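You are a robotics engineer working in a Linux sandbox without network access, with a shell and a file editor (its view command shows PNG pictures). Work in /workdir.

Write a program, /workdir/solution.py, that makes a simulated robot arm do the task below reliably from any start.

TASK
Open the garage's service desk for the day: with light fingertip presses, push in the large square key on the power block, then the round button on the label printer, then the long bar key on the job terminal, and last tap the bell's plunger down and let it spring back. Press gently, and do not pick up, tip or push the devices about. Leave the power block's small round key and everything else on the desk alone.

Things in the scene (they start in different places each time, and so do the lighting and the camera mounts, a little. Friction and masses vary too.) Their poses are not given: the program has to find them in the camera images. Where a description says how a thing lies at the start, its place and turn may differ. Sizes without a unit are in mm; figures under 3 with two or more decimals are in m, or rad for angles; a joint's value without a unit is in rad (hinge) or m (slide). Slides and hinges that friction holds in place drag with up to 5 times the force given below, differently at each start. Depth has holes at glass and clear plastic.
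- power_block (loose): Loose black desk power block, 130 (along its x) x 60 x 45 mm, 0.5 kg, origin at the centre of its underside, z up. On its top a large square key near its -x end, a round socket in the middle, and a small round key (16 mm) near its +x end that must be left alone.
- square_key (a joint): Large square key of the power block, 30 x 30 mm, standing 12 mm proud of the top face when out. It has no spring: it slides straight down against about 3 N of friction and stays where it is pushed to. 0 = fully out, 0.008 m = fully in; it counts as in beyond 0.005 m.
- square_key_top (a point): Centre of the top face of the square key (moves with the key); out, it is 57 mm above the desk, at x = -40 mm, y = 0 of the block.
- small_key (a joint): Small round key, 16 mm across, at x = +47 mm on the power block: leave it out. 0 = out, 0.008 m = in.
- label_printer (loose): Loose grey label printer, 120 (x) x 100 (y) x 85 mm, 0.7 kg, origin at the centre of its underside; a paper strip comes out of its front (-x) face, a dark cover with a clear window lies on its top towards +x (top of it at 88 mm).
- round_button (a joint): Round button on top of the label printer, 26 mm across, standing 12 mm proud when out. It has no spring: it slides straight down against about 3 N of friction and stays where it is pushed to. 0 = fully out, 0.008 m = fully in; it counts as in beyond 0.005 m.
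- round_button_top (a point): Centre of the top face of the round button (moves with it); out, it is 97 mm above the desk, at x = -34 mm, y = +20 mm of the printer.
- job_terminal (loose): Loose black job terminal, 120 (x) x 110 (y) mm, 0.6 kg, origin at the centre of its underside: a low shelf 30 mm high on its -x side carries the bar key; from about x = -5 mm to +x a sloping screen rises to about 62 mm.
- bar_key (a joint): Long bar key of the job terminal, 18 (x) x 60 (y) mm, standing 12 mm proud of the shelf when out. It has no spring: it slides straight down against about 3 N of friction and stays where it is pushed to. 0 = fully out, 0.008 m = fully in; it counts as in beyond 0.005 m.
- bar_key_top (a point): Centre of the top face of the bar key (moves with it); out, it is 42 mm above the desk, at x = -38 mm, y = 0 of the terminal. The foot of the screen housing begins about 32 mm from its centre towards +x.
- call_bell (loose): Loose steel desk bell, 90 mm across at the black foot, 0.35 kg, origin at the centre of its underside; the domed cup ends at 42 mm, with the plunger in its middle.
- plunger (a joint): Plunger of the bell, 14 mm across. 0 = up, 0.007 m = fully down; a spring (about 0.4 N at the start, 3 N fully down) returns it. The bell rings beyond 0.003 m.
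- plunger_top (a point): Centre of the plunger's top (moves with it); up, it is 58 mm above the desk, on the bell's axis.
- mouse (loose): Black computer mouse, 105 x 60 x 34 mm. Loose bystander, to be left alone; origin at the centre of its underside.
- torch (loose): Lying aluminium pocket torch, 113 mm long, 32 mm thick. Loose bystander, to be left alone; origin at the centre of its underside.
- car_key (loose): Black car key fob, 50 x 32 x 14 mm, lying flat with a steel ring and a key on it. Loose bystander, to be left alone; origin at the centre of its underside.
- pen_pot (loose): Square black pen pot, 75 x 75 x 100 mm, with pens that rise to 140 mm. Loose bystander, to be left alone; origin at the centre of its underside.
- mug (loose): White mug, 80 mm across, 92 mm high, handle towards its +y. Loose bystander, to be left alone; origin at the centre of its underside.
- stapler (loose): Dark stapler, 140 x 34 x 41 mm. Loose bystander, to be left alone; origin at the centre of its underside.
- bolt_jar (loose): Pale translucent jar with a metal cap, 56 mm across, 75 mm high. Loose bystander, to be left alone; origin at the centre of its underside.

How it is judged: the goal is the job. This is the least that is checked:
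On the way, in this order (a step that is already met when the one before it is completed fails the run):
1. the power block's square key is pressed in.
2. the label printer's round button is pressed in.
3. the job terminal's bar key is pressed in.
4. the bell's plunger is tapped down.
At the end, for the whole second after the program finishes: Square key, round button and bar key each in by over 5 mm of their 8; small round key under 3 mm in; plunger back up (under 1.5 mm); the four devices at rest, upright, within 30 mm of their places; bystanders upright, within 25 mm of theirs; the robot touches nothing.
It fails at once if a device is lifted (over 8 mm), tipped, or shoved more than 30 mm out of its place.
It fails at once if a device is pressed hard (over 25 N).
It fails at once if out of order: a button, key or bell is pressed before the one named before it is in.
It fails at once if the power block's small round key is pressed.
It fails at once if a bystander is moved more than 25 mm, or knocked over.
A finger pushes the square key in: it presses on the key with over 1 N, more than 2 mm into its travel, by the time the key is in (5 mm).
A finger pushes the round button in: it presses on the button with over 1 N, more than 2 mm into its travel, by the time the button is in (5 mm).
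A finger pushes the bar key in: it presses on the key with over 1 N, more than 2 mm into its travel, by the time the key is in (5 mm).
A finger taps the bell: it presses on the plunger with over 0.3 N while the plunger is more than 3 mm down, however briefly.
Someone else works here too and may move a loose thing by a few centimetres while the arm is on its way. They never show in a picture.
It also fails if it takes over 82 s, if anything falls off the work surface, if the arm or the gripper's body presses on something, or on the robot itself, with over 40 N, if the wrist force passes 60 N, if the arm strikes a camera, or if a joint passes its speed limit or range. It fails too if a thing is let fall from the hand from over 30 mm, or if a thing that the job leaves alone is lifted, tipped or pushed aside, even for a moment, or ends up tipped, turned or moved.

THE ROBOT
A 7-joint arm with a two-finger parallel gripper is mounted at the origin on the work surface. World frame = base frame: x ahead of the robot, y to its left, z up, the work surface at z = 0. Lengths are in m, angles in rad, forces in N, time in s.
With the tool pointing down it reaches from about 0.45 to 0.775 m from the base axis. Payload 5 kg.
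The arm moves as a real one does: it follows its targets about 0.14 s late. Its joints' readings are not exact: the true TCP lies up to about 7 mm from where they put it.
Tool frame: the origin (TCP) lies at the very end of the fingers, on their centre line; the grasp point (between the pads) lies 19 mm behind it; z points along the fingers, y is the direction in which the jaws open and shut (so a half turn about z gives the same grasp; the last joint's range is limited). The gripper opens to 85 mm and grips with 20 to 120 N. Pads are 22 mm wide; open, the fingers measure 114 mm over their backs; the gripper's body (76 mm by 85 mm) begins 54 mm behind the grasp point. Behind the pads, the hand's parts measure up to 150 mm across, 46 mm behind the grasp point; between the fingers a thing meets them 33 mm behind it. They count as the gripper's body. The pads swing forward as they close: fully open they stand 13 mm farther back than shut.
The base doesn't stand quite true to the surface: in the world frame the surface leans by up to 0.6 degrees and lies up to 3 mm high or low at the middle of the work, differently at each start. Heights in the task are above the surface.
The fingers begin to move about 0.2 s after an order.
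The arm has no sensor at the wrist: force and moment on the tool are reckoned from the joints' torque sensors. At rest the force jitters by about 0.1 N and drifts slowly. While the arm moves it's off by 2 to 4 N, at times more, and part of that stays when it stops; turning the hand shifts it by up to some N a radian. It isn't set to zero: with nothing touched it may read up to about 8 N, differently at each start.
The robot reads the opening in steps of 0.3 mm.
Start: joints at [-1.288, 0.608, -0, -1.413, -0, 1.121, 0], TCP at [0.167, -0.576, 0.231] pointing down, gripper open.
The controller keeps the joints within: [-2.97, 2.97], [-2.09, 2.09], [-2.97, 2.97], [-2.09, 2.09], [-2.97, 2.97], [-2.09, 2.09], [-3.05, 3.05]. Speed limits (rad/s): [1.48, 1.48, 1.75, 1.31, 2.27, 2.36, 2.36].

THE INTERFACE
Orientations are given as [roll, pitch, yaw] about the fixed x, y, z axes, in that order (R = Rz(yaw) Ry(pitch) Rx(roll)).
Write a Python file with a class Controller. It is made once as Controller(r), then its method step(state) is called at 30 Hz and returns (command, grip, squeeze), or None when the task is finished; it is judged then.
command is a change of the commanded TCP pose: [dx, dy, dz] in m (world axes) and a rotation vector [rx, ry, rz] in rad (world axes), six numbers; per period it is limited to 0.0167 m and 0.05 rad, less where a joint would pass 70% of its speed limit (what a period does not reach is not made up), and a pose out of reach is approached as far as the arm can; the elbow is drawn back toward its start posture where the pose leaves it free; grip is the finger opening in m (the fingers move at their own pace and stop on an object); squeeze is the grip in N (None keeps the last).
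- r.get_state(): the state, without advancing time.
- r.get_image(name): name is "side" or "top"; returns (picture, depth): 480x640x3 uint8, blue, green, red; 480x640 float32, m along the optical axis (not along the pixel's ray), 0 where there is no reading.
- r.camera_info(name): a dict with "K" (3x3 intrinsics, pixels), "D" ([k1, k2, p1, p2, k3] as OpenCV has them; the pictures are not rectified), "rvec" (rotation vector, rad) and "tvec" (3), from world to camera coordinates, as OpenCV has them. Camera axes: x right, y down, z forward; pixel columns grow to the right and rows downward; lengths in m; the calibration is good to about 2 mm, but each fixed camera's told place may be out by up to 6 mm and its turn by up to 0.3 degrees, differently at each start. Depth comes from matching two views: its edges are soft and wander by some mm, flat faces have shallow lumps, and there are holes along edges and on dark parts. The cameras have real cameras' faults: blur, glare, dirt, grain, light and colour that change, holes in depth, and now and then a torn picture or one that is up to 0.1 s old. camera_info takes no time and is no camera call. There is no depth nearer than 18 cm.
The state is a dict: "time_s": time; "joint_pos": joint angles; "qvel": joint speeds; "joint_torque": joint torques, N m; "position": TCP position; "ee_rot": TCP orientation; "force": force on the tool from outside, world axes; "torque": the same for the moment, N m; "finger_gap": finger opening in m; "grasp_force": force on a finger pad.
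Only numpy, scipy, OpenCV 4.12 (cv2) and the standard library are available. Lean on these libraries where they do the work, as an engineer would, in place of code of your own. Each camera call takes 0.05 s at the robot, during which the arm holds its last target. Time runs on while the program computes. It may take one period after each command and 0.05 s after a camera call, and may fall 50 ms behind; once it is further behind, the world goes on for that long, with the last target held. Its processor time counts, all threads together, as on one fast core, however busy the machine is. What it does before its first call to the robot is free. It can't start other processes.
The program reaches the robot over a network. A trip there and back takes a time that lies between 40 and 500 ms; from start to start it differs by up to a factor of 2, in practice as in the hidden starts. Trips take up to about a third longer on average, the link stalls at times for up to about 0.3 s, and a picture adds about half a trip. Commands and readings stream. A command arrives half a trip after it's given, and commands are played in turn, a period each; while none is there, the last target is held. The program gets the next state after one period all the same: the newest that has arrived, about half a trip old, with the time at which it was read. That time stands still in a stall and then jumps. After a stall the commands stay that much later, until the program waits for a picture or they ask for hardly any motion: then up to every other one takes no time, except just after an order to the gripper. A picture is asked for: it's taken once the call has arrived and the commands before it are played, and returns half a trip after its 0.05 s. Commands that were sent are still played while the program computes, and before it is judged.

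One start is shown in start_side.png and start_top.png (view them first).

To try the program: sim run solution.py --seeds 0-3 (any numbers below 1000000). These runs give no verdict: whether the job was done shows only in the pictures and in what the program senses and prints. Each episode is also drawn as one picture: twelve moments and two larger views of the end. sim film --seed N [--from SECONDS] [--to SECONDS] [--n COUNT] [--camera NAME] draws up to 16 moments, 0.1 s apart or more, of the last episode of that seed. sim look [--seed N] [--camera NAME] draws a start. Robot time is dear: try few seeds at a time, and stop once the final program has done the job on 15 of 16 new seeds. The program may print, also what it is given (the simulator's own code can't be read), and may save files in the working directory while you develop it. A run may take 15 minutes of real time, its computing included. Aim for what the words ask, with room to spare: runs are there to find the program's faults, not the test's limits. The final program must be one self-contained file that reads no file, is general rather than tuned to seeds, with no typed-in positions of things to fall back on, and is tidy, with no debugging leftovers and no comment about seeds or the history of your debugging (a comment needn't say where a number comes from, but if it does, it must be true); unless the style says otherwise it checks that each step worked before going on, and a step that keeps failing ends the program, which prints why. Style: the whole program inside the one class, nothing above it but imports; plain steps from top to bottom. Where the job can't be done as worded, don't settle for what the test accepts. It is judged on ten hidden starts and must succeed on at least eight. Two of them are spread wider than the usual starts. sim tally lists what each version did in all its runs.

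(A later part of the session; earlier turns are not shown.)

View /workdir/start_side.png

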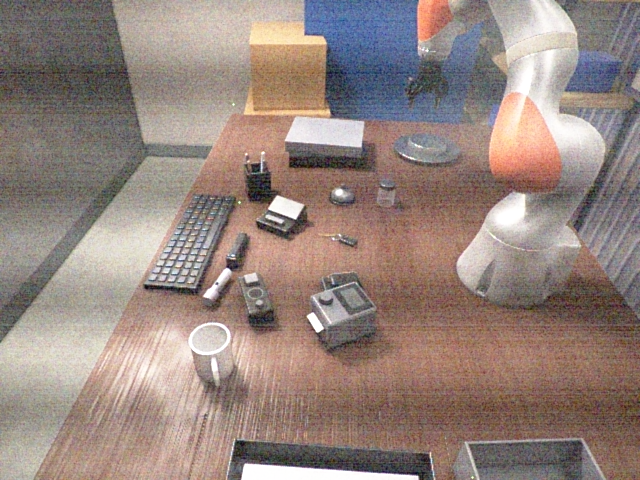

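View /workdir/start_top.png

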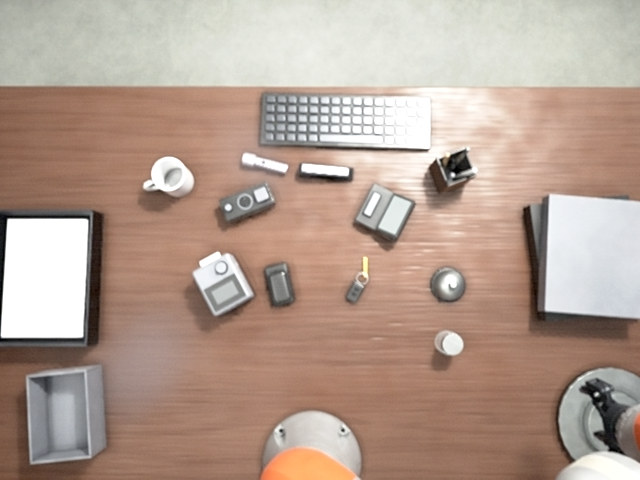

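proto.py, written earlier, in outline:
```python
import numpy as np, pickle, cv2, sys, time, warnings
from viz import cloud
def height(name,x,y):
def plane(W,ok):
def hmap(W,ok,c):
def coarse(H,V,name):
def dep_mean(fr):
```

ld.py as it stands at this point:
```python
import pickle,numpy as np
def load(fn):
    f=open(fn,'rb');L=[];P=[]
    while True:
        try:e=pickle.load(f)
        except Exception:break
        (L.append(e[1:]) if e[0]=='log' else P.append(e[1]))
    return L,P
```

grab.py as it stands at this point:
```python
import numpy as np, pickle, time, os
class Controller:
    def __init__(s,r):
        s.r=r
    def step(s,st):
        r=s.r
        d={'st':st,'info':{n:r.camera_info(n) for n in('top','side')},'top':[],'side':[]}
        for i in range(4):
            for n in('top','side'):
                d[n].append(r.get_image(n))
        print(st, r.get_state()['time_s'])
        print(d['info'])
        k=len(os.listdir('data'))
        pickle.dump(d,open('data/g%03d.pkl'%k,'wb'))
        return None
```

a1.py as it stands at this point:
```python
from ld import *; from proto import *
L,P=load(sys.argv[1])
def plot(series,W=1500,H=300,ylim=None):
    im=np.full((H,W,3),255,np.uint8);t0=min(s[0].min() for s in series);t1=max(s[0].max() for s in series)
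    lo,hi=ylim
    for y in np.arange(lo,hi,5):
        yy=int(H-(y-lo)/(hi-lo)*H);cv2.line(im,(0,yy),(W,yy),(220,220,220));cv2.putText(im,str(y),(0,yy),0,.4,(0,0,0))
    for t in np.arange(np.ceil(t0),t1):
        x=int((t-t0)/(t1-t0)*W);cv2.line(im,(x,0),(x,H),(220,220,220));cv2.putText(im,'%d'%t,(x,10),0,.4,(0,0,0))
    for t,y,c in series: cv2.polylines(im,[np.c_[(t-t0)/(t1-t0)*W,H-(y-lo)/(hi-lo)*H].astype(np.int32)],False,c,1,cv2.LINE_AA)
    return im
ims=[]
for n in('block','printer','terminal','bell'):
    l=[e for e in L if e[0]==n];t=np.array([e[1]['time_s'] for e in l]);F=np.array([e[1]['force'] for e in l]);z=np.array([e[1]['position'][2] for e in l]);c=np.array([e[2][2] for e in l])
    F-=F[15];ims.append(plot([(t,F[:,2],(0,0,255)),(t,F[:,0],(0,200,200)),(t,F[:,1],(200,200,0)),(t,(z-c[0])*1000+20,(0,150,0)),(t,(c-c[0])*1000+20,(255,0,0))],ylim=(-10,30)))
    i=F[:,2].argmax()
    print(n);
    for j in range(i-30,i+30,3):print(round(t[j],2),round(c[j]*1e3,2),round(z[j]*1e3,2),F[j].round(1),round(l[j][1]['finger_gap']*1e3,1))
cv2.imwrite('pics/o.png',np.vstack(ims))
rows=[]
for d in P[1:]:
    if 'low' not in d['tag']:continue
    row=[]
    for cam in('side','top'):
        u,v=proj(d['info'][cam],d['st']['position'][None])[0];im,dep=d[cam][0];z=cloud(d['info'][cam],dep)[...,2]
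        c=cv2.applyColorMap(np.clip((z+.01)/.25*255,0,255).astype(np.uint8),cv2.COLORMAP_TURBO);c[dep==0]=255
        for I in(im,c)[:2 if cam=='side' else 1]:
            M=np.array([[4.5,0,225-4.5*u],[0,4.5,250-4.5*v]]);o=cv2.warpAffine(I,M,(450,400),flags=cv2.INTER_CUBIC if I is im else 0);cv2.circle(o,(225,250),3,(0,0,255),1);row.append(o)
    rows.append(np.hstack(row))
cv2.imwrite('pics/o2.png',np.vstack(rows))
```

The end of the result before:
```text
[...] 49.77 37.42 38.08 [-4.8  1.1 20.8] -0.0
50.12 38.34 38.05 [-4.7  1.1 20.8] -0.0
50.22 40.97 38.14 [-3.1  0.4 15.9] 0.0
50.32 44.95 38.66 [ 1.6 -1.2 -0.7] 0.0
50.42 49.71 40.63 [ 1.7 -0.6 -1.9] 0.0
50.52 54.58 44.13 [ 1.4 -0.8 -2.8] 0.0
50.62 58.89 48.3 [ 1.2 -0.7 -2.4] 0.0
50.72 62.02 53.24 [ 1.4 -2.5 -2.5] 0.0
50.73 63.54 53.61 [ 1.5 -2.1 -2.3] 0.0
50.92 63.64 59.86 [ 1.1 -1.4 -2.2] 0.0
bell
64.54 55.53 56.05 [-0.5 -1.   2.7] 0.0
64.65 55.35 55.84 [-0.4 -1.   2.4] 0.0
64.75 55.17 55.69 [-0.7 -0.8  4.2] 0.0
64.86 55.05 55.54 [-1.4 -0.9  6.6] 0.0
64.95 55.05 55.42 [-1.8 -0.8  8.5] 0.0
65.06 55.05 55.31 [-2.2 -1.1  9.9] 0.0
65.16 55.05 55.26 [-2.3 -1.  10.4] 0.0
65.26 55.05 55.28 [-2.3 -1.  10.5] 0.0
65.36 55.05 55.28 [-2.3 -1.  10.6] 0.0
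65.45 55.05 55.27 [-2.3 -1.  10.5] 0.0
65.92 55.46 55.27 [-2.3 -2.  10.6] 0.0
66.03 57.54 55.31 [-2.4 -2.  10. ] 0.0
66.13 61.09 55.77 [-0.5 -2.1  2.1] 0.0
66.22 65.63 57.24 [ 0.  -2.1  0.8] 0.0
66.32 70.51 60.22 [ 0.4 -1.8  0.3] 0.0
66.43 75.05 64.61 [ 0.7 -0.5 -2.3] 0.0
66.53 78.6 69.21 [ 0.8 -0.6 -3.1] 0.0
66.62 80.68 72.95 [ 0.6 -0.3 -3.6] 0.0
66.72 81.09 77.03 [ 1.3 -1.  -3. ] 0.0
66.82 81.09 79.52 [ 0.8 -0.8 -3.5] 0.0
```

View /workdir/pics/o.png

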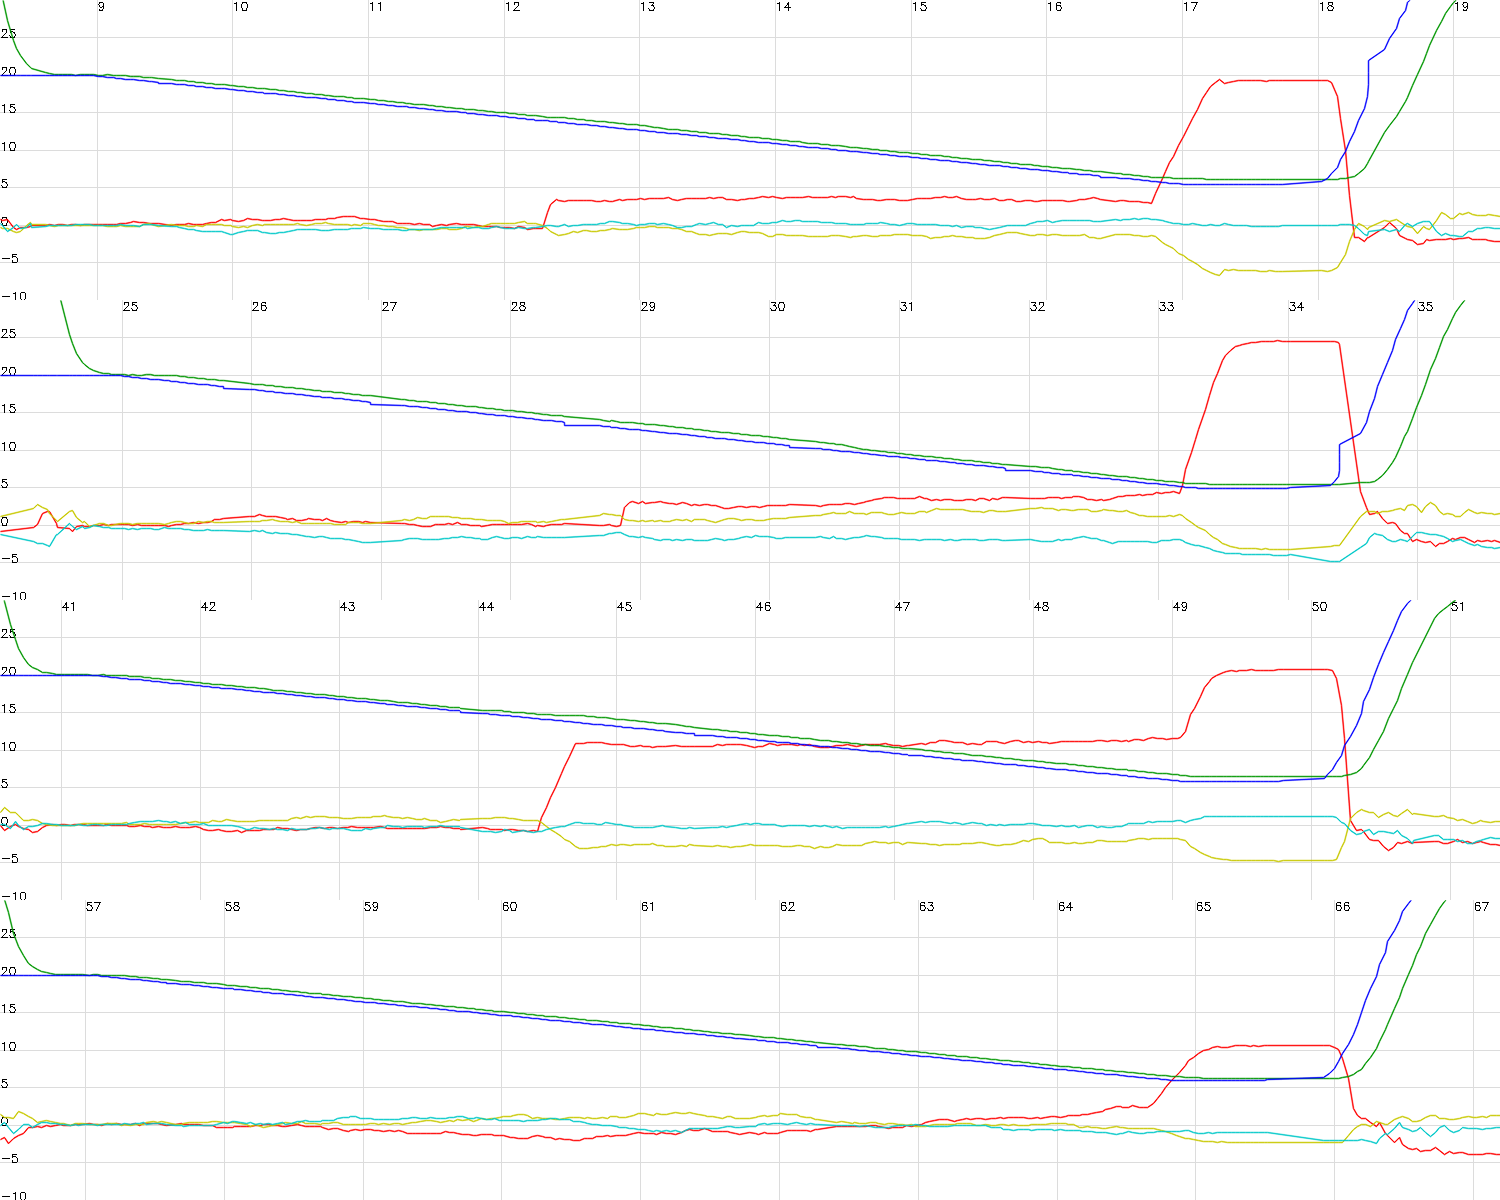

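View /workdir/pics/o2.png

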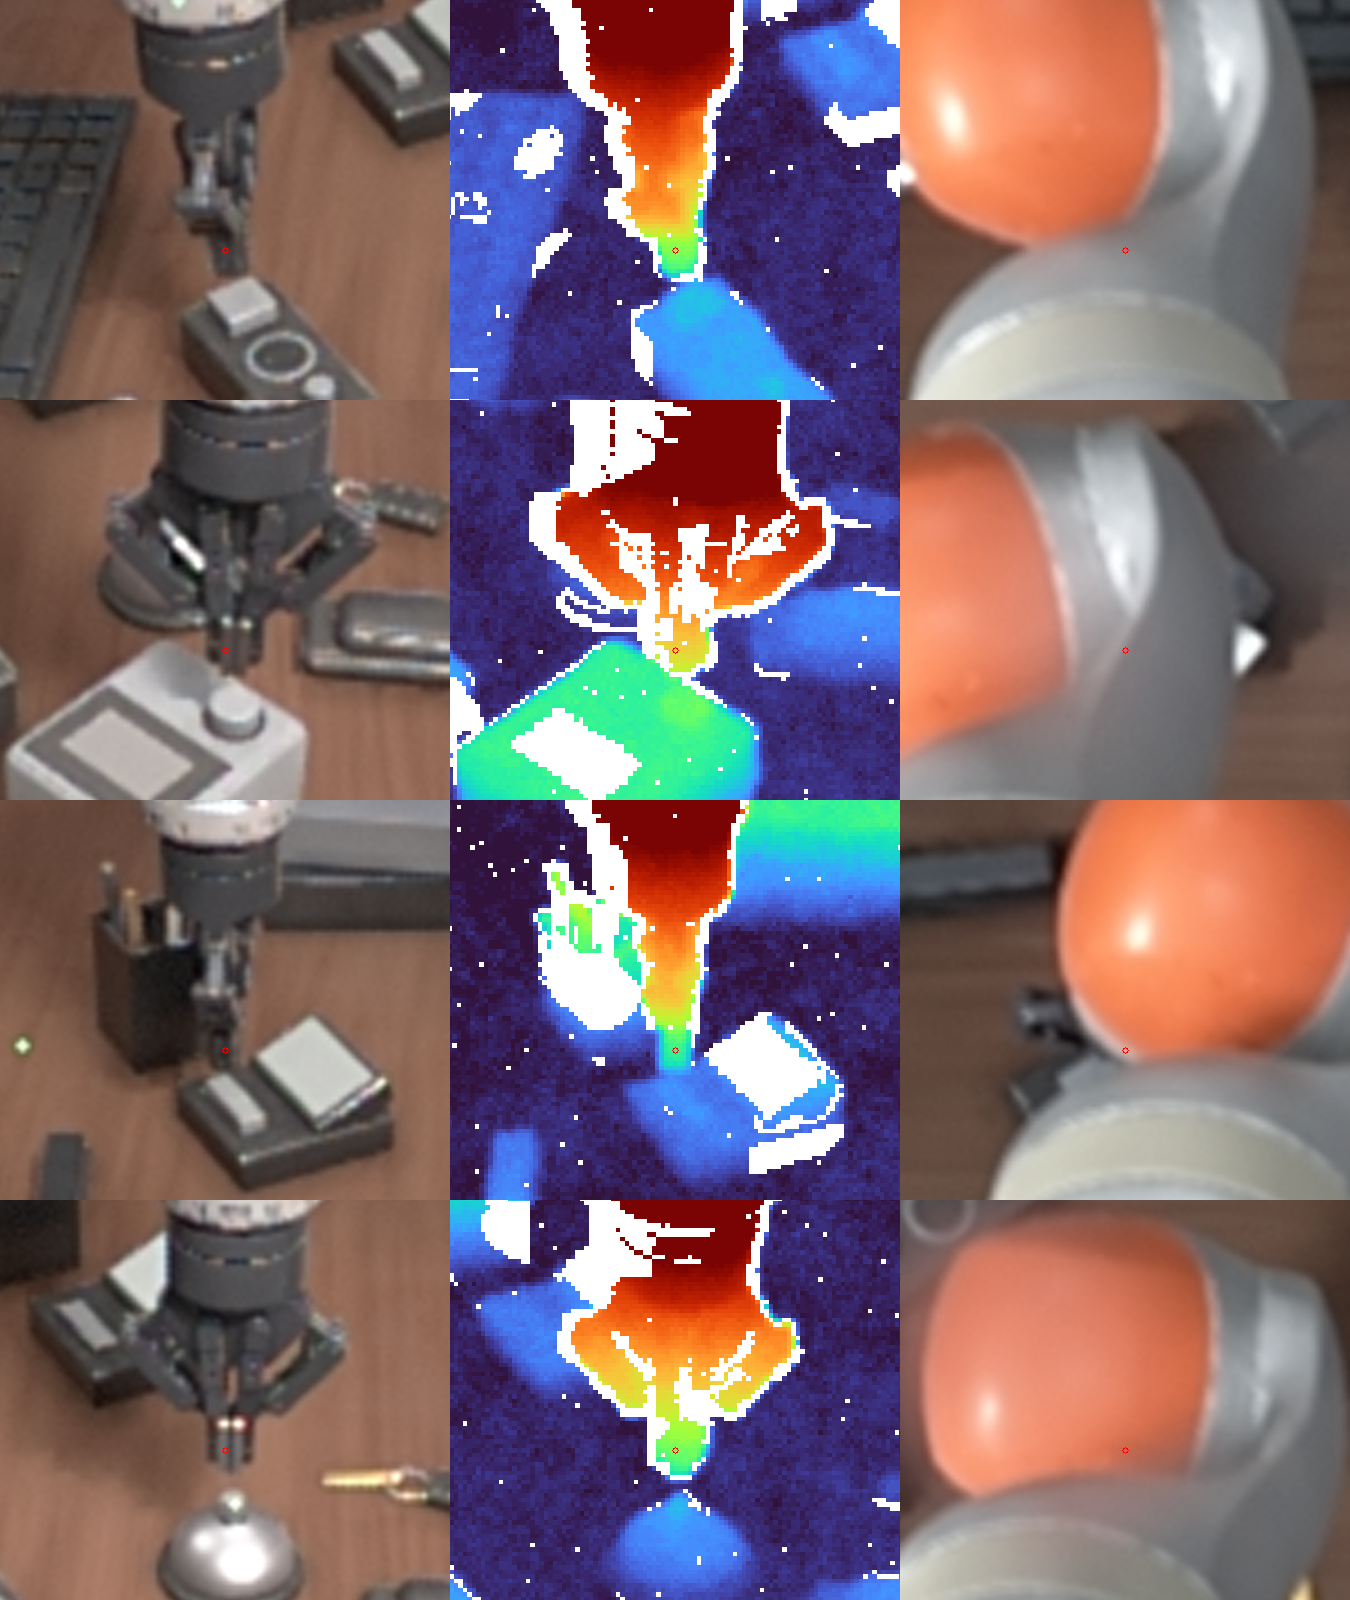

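```bash
cd /workdir; sed -i "s/range(4)/range(3)/; /print(/d; s/k=len(os.listdir('data'))/k=int(abs(d['info']['top']['tvec'][0])*1e6);print(k,r.get_state()['time_s'])/; s/g%03d/g%d/" grab.py; sim run grab.py --seeds 4-19 | grep -v -e peaks -e printed | paste - - ; cat > sheet.py <<'E'
from proto import *; import glob
fs=sorted(glob.glob('data/g*.pkl'))[4:] if len(sys.argv)<2 else sys.argv[1:]
fs=[f for f in sorted(glob.glob('data/g*.pkl')) if not f.startswith('data/g00')]
for part in range(2):
  rows=[]
  for f in fs[part*8:part*8+8]:
    d=pickle.load(open(f,'rb'));row=[]
    for n,(x0,x1,y0,y1) in(('top',(100,540,130,380)),('side',(150,450,140,390))):
        im,dep=d[n][0];z=cloud(d['info'][n],dep)[...,2]
        c=cv2.applyColorMap(np.clip((z+.01)/.12*255,0,255).astype(np.uint8),cv2.COLORMAP_TURBO);c[dep==0]=255
        row+=[im[y0:y1,x0:x1],c[y0:y1,x0:x1]]
    o=np.hstack(row);cv2.putText(o,f,(0,15),0,.5,(0,255,0));rows.append(o)
  cv2.imwrite('pics/s%d.png'%part,np.vstack(rows))
E
python3 sheet.py
```

View /workdir/pics/s0.png

View /workdir/pics/s1.png

```text
seed 4: ran (2.3 s)	    7790 0.9583
seed 5: ran (2.3 s)	    10384 0.9833
seed 6: ran (2.05 s)	    31601 0.725
seed 7: ran (2.11 s)	    12985 0.7833
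seed 8: ran (2.01 s)	    42268 0.6833
seed 9: ran (2.02 s)	    243 0.6917
seed 10: ran (2.0 s)	    37329 0.6833
seed 11: ran (2.04 s)	    3807 0.7083
seed 12: ran (2.2 s)	    20483 0.875
seed 13: ran (2.01 s)	    2771 0.6917
seed 14: ran (2.09 s)	    29739 0.75
seed 15: ran (2.15 s)	    3803 0.825
seed 16: ran (2.08 s)	    7838 0.7583
seed 17: ran (2.04 s)	    122 0.725
seed 18: ran (2.32 s)	    9504 0.9667
seed 19: ran (2.21 s)	    21555 0.8833
16 run
```

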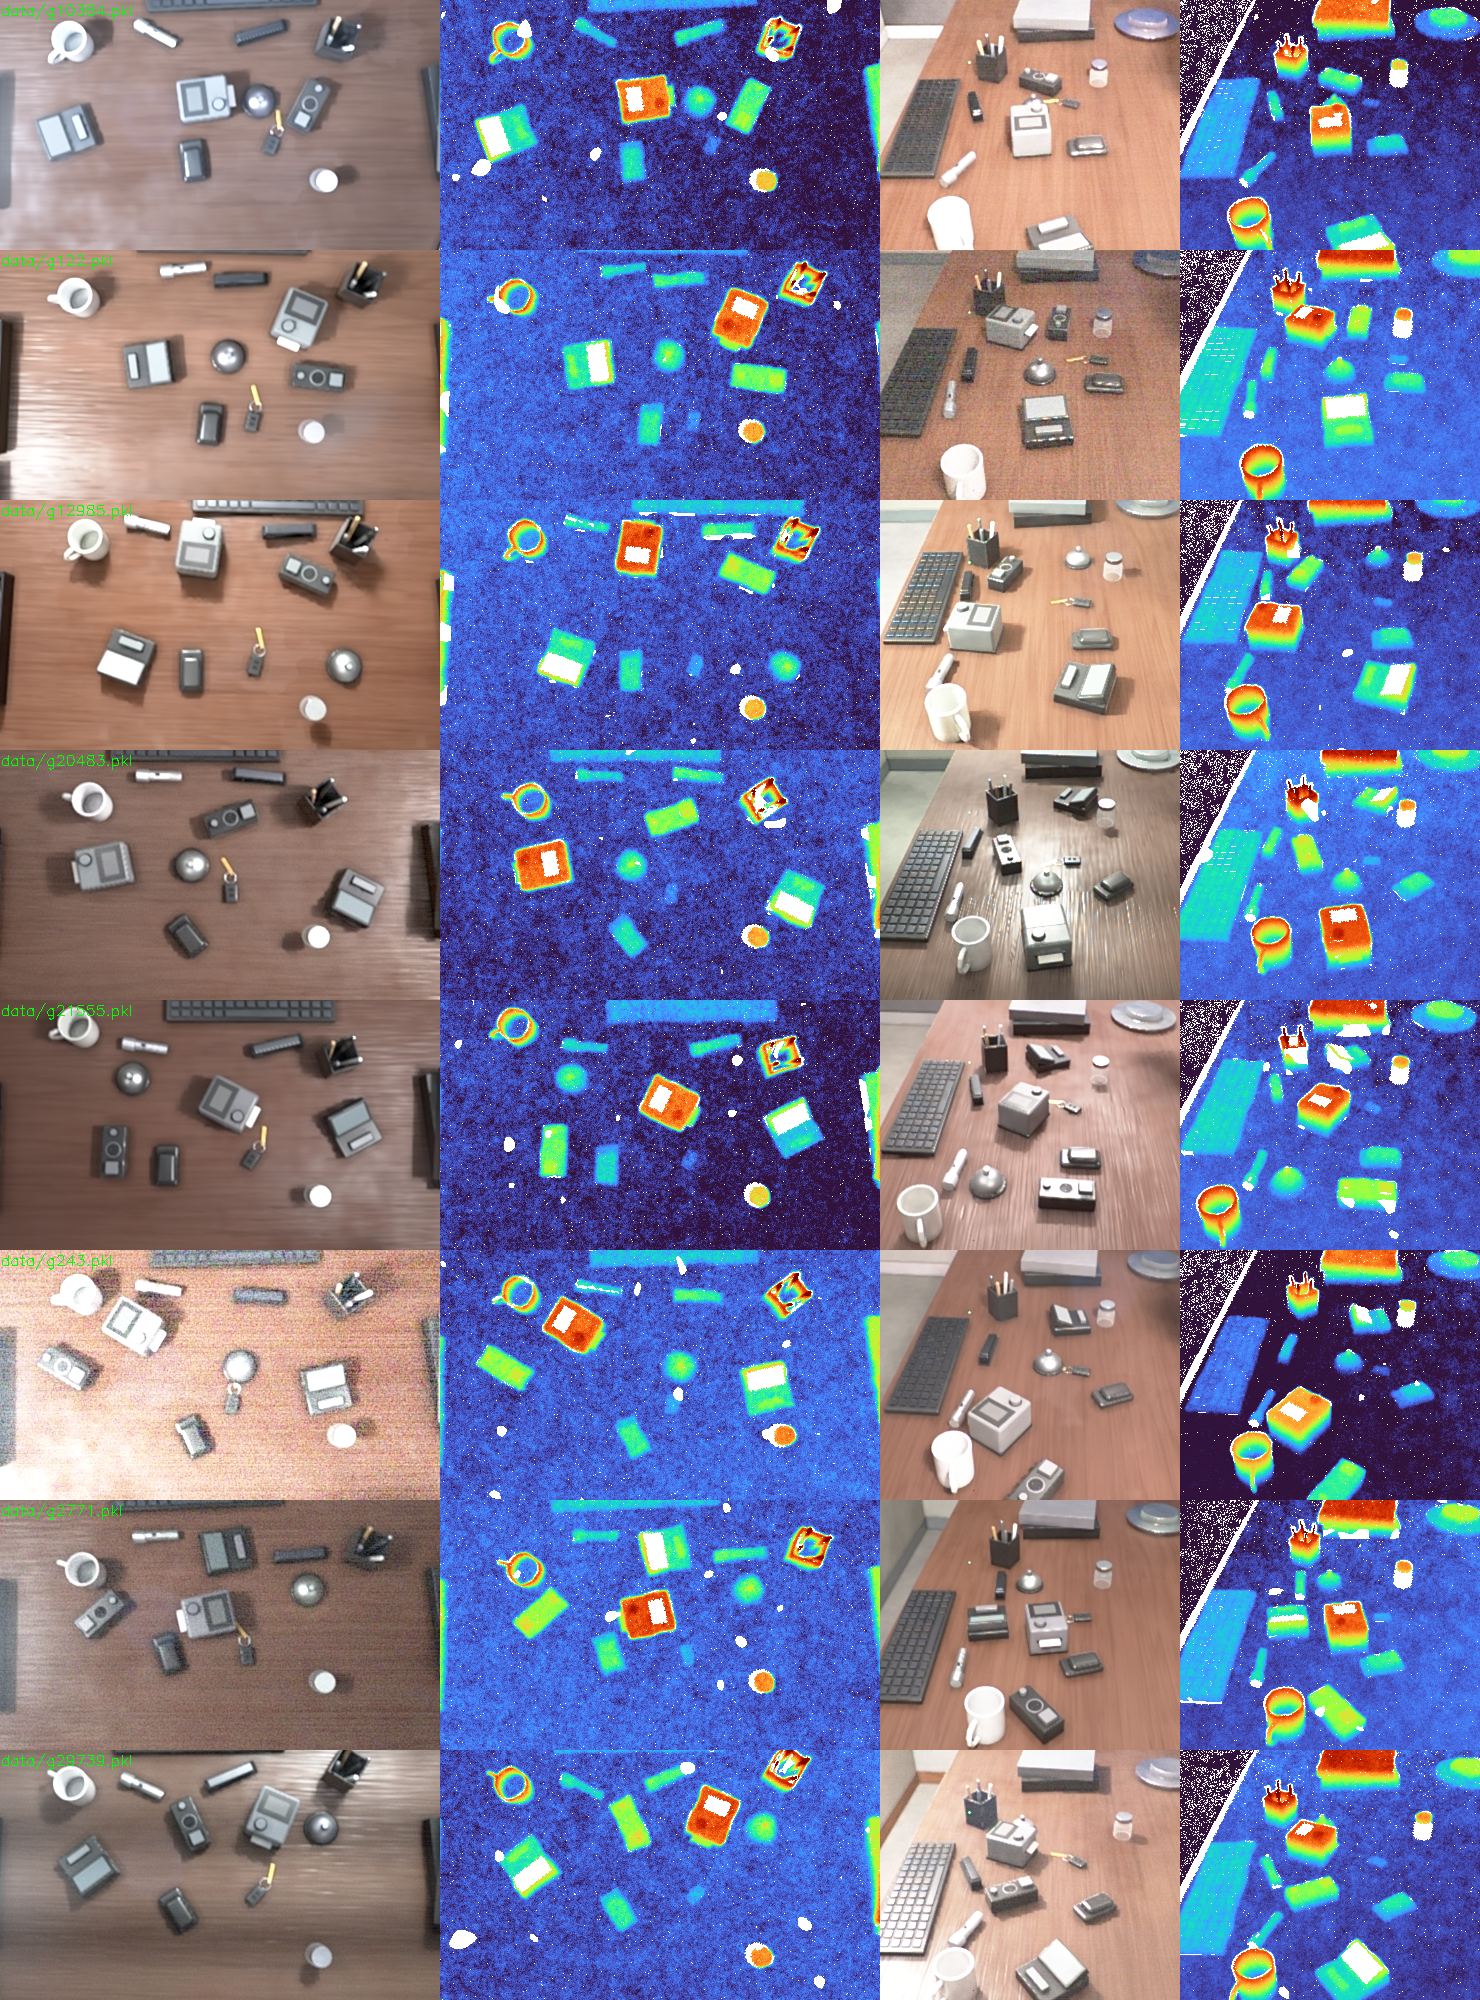

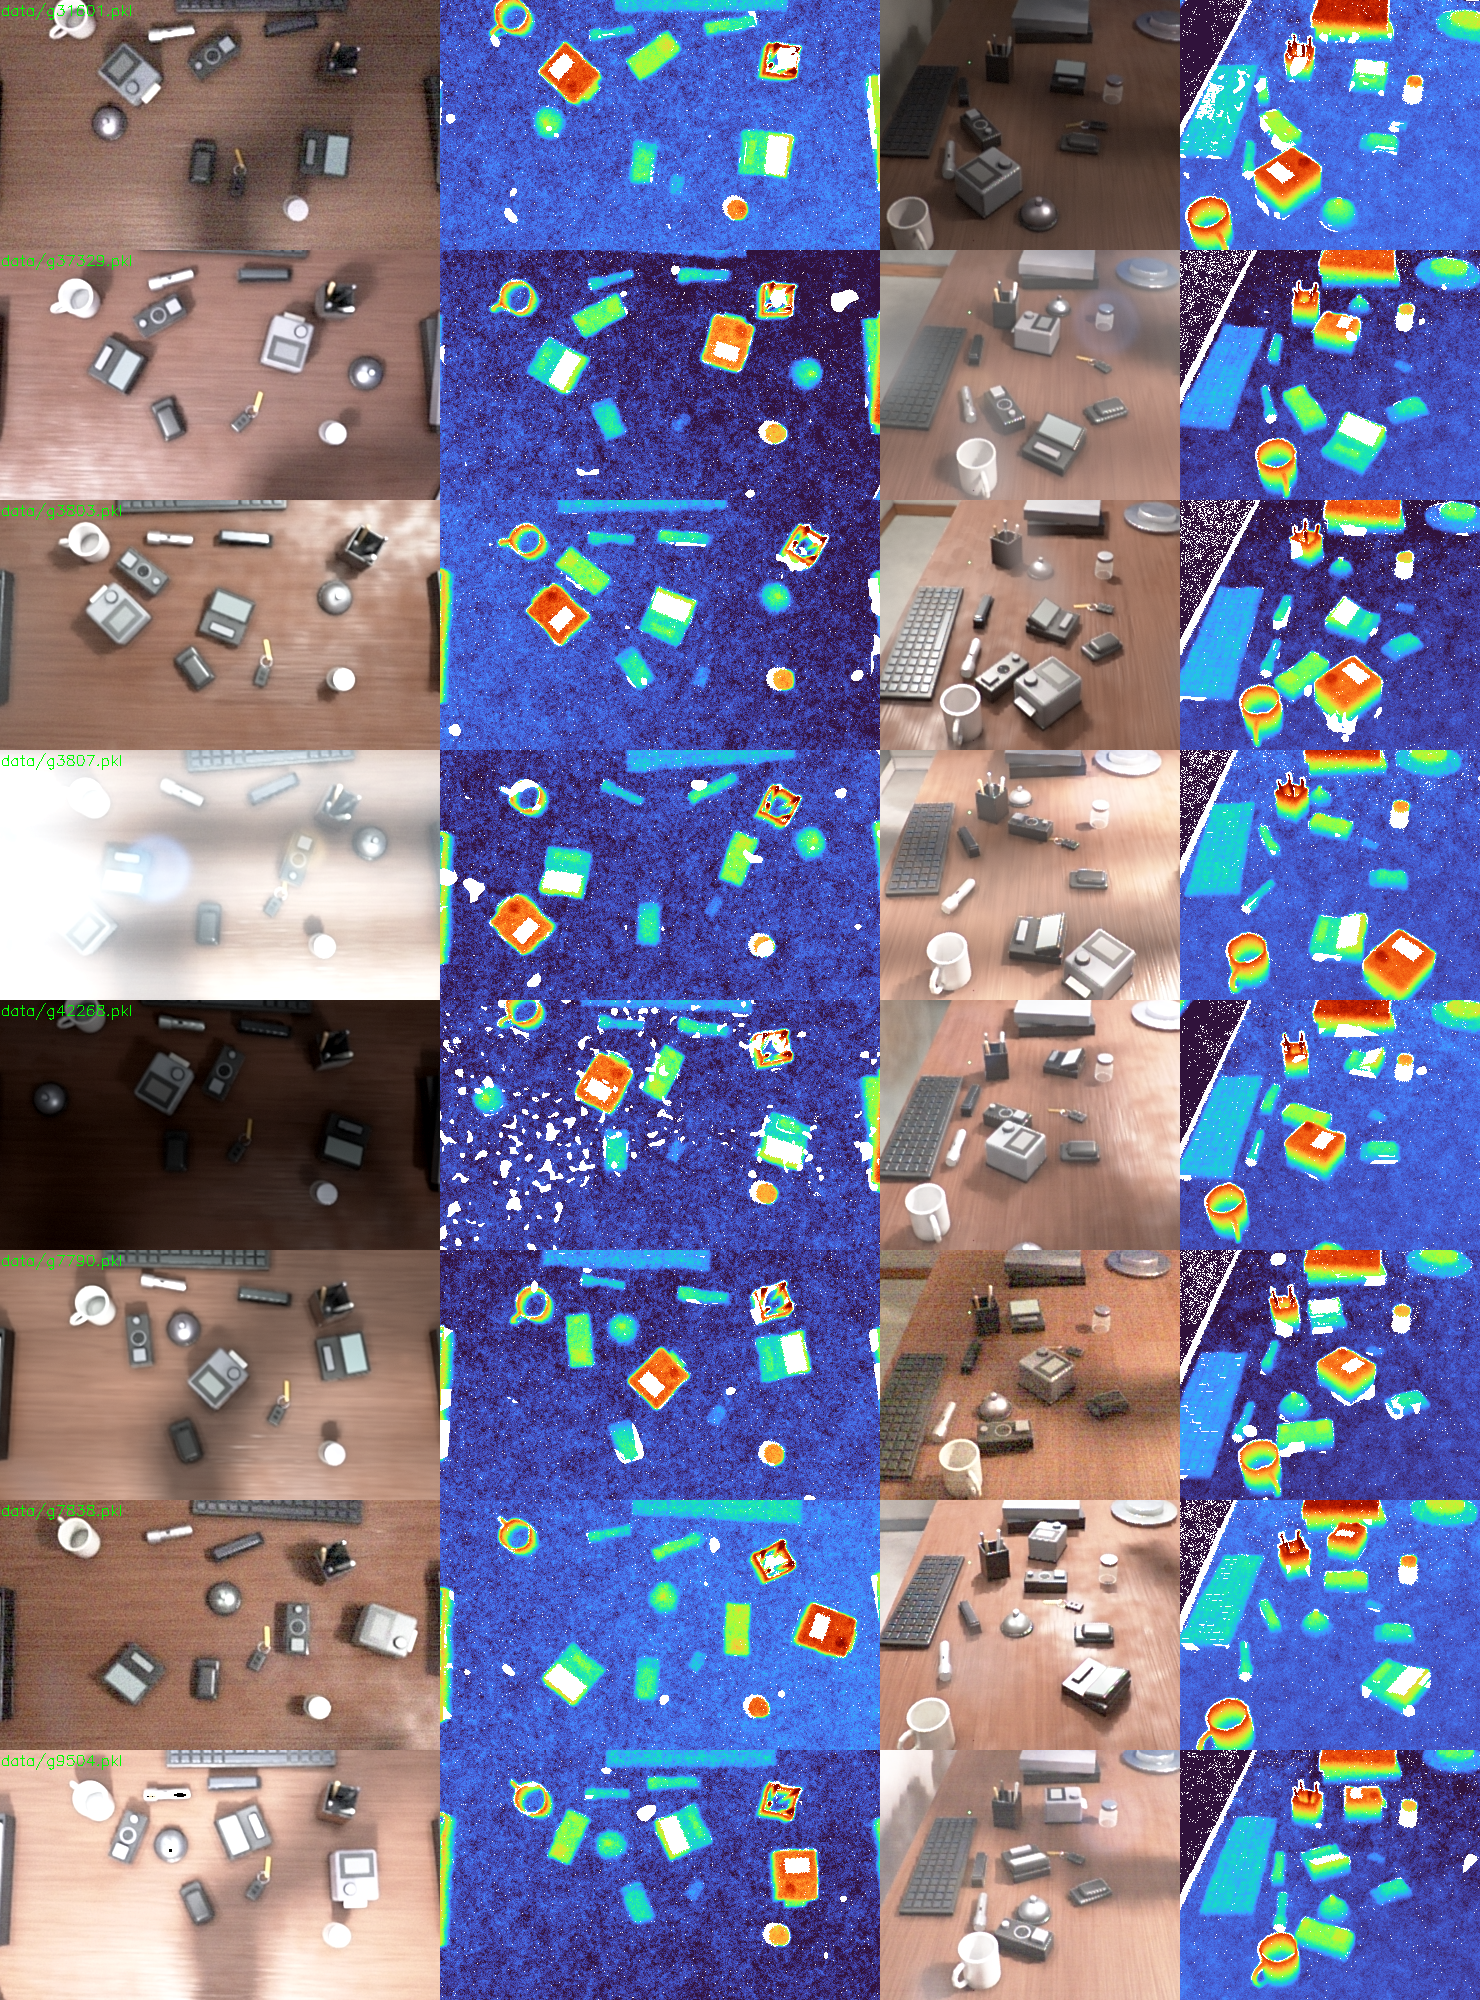

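```bash
cd /workdir; cat > a2.py <<'E'
from ld import *; from proto import *; import glob
from scipy.spatial.transform import Rotation as Ro
L,P=load('data/e17628.pkl')
im=np.full((900,1500,3),255,np.uint8)
for d in P[1:]:
    dep=dep_mean(d['side']);W=cloud(d['info']['side'],dep)[dep>0]-d['st']['position']
    yaw=d['st']['ee_rot'][2];Q=W@Ro.from_euler('z',yaw).as_matrix()*1000
    if 'low' not in d['tag']:continue
    m=(abs(Q[:,:2]).max(1)<80)&(Q[:,2]>-18)&(Q[:,2]<250);Q=Q[m];col=(0,0,255) if abs(yaw)<.1 else (255,0,0)
    for q in Q:
        cv2.circle(im,(int(250+3*q[0]),int(820-3*q[2])),1,col);cv2.circle(im,(int(750+3*q[1]),int(820-3*q[2])),1,col)
        if 105<q[2]<135:cv2.circle(im,(int(1250+3*q[0]),int(650-3*q[1])),1,col)
        if 160<q[2]<185:cv2.circle(im,(int(1250+3*q[0]),int(250-3*q[1])),1,col)
for z in range(-20,260,20):cv2.line(im,(0,820-3*z),(1000,820-3*z),(200,200,200));cv2.putText(im,str(z),(0,820-3*z),0,.4,0)
for c in(250,750,1250):
    for x in range(-60,61,20):cv2.line(im,(c+3*x,0),(c+3*x,900),(200,200,200) if x else 0)
cv2.imwrite('pics/o.png',im)
acc={n:[] for n in('block','printer','terminal','bell')}
for f in sorted(glob.glob('data/g*.pkl')):
    d=pickle.load(open(f,'rb'));dep=dep_mean(d['top']);W=cloud(d['info']['top'],dep);c=plane(W,dep>0);H,V=hmap(W,dep>0,c);s=f
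    for n in acc:
        b,fl,o=coarse(H,V,n);s+=' | %s %.1f %.1f %.1f'%(n,b[0],fl,o)
        Q=W[dep>0];Q[:,2]-=Q[:,:2]@c[:2]+c[2];Q=(Q-[b[1],b[2],0])@Ro.from_euler('z',b[3]).as_matrix()*1000;acc[n].append(Q[abs(Q[:,:2]).max(1)<90])
    print(s)
pickle.dump(acc,open('acc.pkl','wb'))
for n,ys in(('block',[0]),('printer',[-10,20]),('terminal',[0,50])):
    Q=np.vstack(acc[n])
    for y in ys:print(n,y,[(x,int(np.nan_to_num(np.median(Q[(abs(Q[:,0]-x)<2)&(abs(Q[:,1]-y)<3),2])))) for x in range(-84,76,4)])
Q=np.vstack(acc['bell']);r=np.hypot(Q[:,0],Q[:,1]);print([(x,round(float(np.median(Q[abs(r-x)<1.5,2])),1)) for x in range(1,56,3)])
E
python3 a2.py
```

View /workdir/pics/o.png

```text
data/g000.pkl | block 6.5 7.1 18.0 | printer 13.3 16.2 29.0 | terminal 7.7 14.4 15.3 | bell 3.1 0.0 10.1
data/g001.pkl | block 5.9 6.6 16.7 | printer 11.4 16.1 25.0 | terminal 6.2 13.8 18.6 | bell 3.3 0.0 9.4
data/g002.pkl | block 7.7 8.3 18.0 | printer 12.8 14.1 26.1 | terminal 5.8 13.6 16.4 | bell 3.7 0.0 10.4
data/g003.pkl | block 9.2 9.8 15.9 | printer 11.6 17.3 26.1 | terminal 6.0 14.1 17.1 | bell 3.2 0.0 9.8
data/g10384.pkl | block 7.5 8.2 18.3 | printer 10.9 16.2 27.6 | terminal 6.8 14.8 15.2 | bell 3.3 0.0 9.8
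data/g122.pkl | block 6.3 7.0 16.9 | printer 14.5 15.8 26.8 | terminal 6.3 13.8 15.1 | bell 3.5 0.0 10.0
data/g12985.pkl | block 7.3 7.9 16.1 | printer 13.7 16.9 28.3 | terminal 6.1 13.4 18.1 | bell 4.2 0.0 10.3
data/g20483.pkl | block 6.7 7.3 16.1 | printer 14.1 17.6 25.0 | terminal 7.4 13.7 17.0 | bell 3.6 0.0 10.0
data/g21555.pkl | block 6.8 7.5 18.0 | printer 14.2 18.0 26.7 | terminal 7.2 13.7 19.0 | bell 3.7 0.0 9.7
data/g243.pkl | block 7.1 7.6 17.1 | printer 14.0 15.9 25.7 | terminal 6.7 13.2 16.2 | bell 3.2 0.0 10.5
data/g2771.pkl | block 8.7 9.2 18.2 | printer 11.6 15.9 26.3 | terminal 6.2 13.8 14.0 | bell 4.8 0.0 9.4
data/g29739.pkl | block 7.6 8.2 18.4 | printer 12.0 13.0 26.5 | terminal 5.3 13.9 15.4 | bell 3.5 0.0 9.3
data/g31601.pkl | block 8.1 8.8 16.0 | printer 13.9 14.8 28.0 | terminal 6.3 14.2 14.7 | bell 3.6 0.0 10.0
data/g37329.pkl | block 7.8 8.4 17.9 | printer 13.8 18.2 25.1 | terminal 6.1 14.7 15.1 | bell 3.3 0.0 9.0
data/g3803.pkl | block 6.6 7.2 17.2 | printer 11.9 17.0 26.0 | terminal 5.2 13.6 18.0 | bell 3.9 0.0 9.6
data/g3807.pkl | block 7.5 8.0 14.9 | printer 15.7 18.6 26.9 | terminal 5.7 13.7 16.3 | bell 3.0 0.0 10.8
data/g42268.pkl | block 6.5 7.2 16.1 | printer 13.9 16.5 28.8 | terminal 7.8 14.3 15.2 | bell 3.6 0.0 9.9
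data/g7790.pkl | block 7.1 7.9 17.0 | printer 12.2 16.0 27.2 | terminal 7.2 14.2 18.9 | bell 4.0 0.0 9.3
data/g7838.pkl | block 7.1 7.6 18.1 | printer 14.3 18.6 29.0 | terminal 6.1 14.1 15.9 | bell 3.7 0.0 10.2
data/g9504.pkl | block 6.7 7.5 18.8 | printer 14.4 18.1 27.5 | terminal 6.1 14.4 18.6 | bell 4.2 0.0 10.0
block 0 [(-84, 0), (-80, 0), (-76, 1), (-72, 1), (-68, 11), (-64, 30), (-60, 44), (-56, 49), (-52, 54), (-48, 56), (-44, 57), (-40, 56), (-36, 57), (-32, 55), (-28, 53), (-24, 48), (-20, 45), (-16, 45), (-12, 46), (-8, 46), (-4, 46), (0, 46), (4, 46), (8, 46), (12, 46), (16, 45), (20, 45), (24, 44), (28, 44), (32, 44), (36, 46), (40, 50), (44, 55), (48, 55), (52, 53), (56, 47), (60, 43), (64, 30), (68, 8), (72, 1)]
printer -10 [(-84, 4), (-80, 6), (-76, 33), (-72, 46), (-68, 50), (-64, 56), (-60, 71), (-56, 81), (-52, 83), (-48, 84), (-44, 84), (-40, 85), (-36, 84), (-32, 85), (-28, 85), (-24, 85), (-20, 84), (-16, 84), (-12, 84), (-8, 86), (-4, 86), (0, 86), (4, 86), (8, 86), (12, 0), (16, 0), (20, 0), (24, 0), (28, 0), (32, 99), (36, 88), (40, 86), (44, 86), (48, 85), (52, 84), (56, 79), (60, 53), (64, 14), (68, 1), (72, 0)]
printer 20 [(-84, 2), (-80, 5), (-76, 25), (-72, 38), (-68, 46), (-64, 55), (-60, 70), (-56, 81), (-52, 85), (-48, 89), (-44, 94), (-40, 96), (-36, 97), (-32, 97), (-28, 96), (-24, 93), (-20, 88), (-16, 85), (-12, 84), (-8, 85), (-4, 85), (0, 86), (4, 86), (8, 84), (12, 0), (16, 0), (20, 0), (24, 0), (28, 0), (32, 86), (36, 86), (40, 86), (44, 85), (48, 85), (52, 84), (56, 79), (60, 53), (64, 12), (68, 2), (72, 0)]
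terminal 0 [(-84, 0), (-80, 0), (-76, 0), (-72, 1), (-68, 1), (-64, 3), (-60, 12), (-56, 25), (-52, 29), (-48, 32), (-44, 39), (-40, 41), (-36, 41), (-32, 39), (-28, 35), (-24, 31), (-20, 29), (-16, 29), (-12, 30), (-8, 31), (-4, 32), (0, 34), (4, 33), (8, 0), (12, 0), (16, 0), (20, 0), (24, 0), (28, 0), (32, 0), (36, 0), (40, 0), (44, 60), (48, 59), (52, 56), (56, 49), (60, 34), (64, 9), (68, 0), (72, 0)]
terminal 50 [(-84, 0), (-80, 0), (-76, 0), (-72, 0), (-68, 0), (-64, 1), (-60, 8), (-56, 20), (-52, 26), (-48, 28), (-44, 27), (-40, 27), (-36, 27), (-32, 28), (-28, 27), (-24, 28), (-20, 28), (-16, 28), (-12, 27), (-8, 28), (-4, 28), (0, 30), (4, 34), (8, 35), (12, 37), (16, 39), (20, 42), (24, 42), (28, 43), (32, 46), (36, 48), (40, 49), (44, 53), (48, 51), (52, 47), (56, 43), (60, 21), (64, 6), (68, 1), (72, 0)]
[(1, 55.6), (4, 53.5), (7, 47.5), (10, 42.7), (13, 40.1), (16, 38.5), (19, 36.9), (22, 35.4), (25, 33.3), (28, 30.7), (31, 27.1), (34, 22.0), (37, 15.9), (40, 10.1), (43, 5.7), (46, 2.5), (49, 0.7), (52, 0.1), (55, -0.0)]
```

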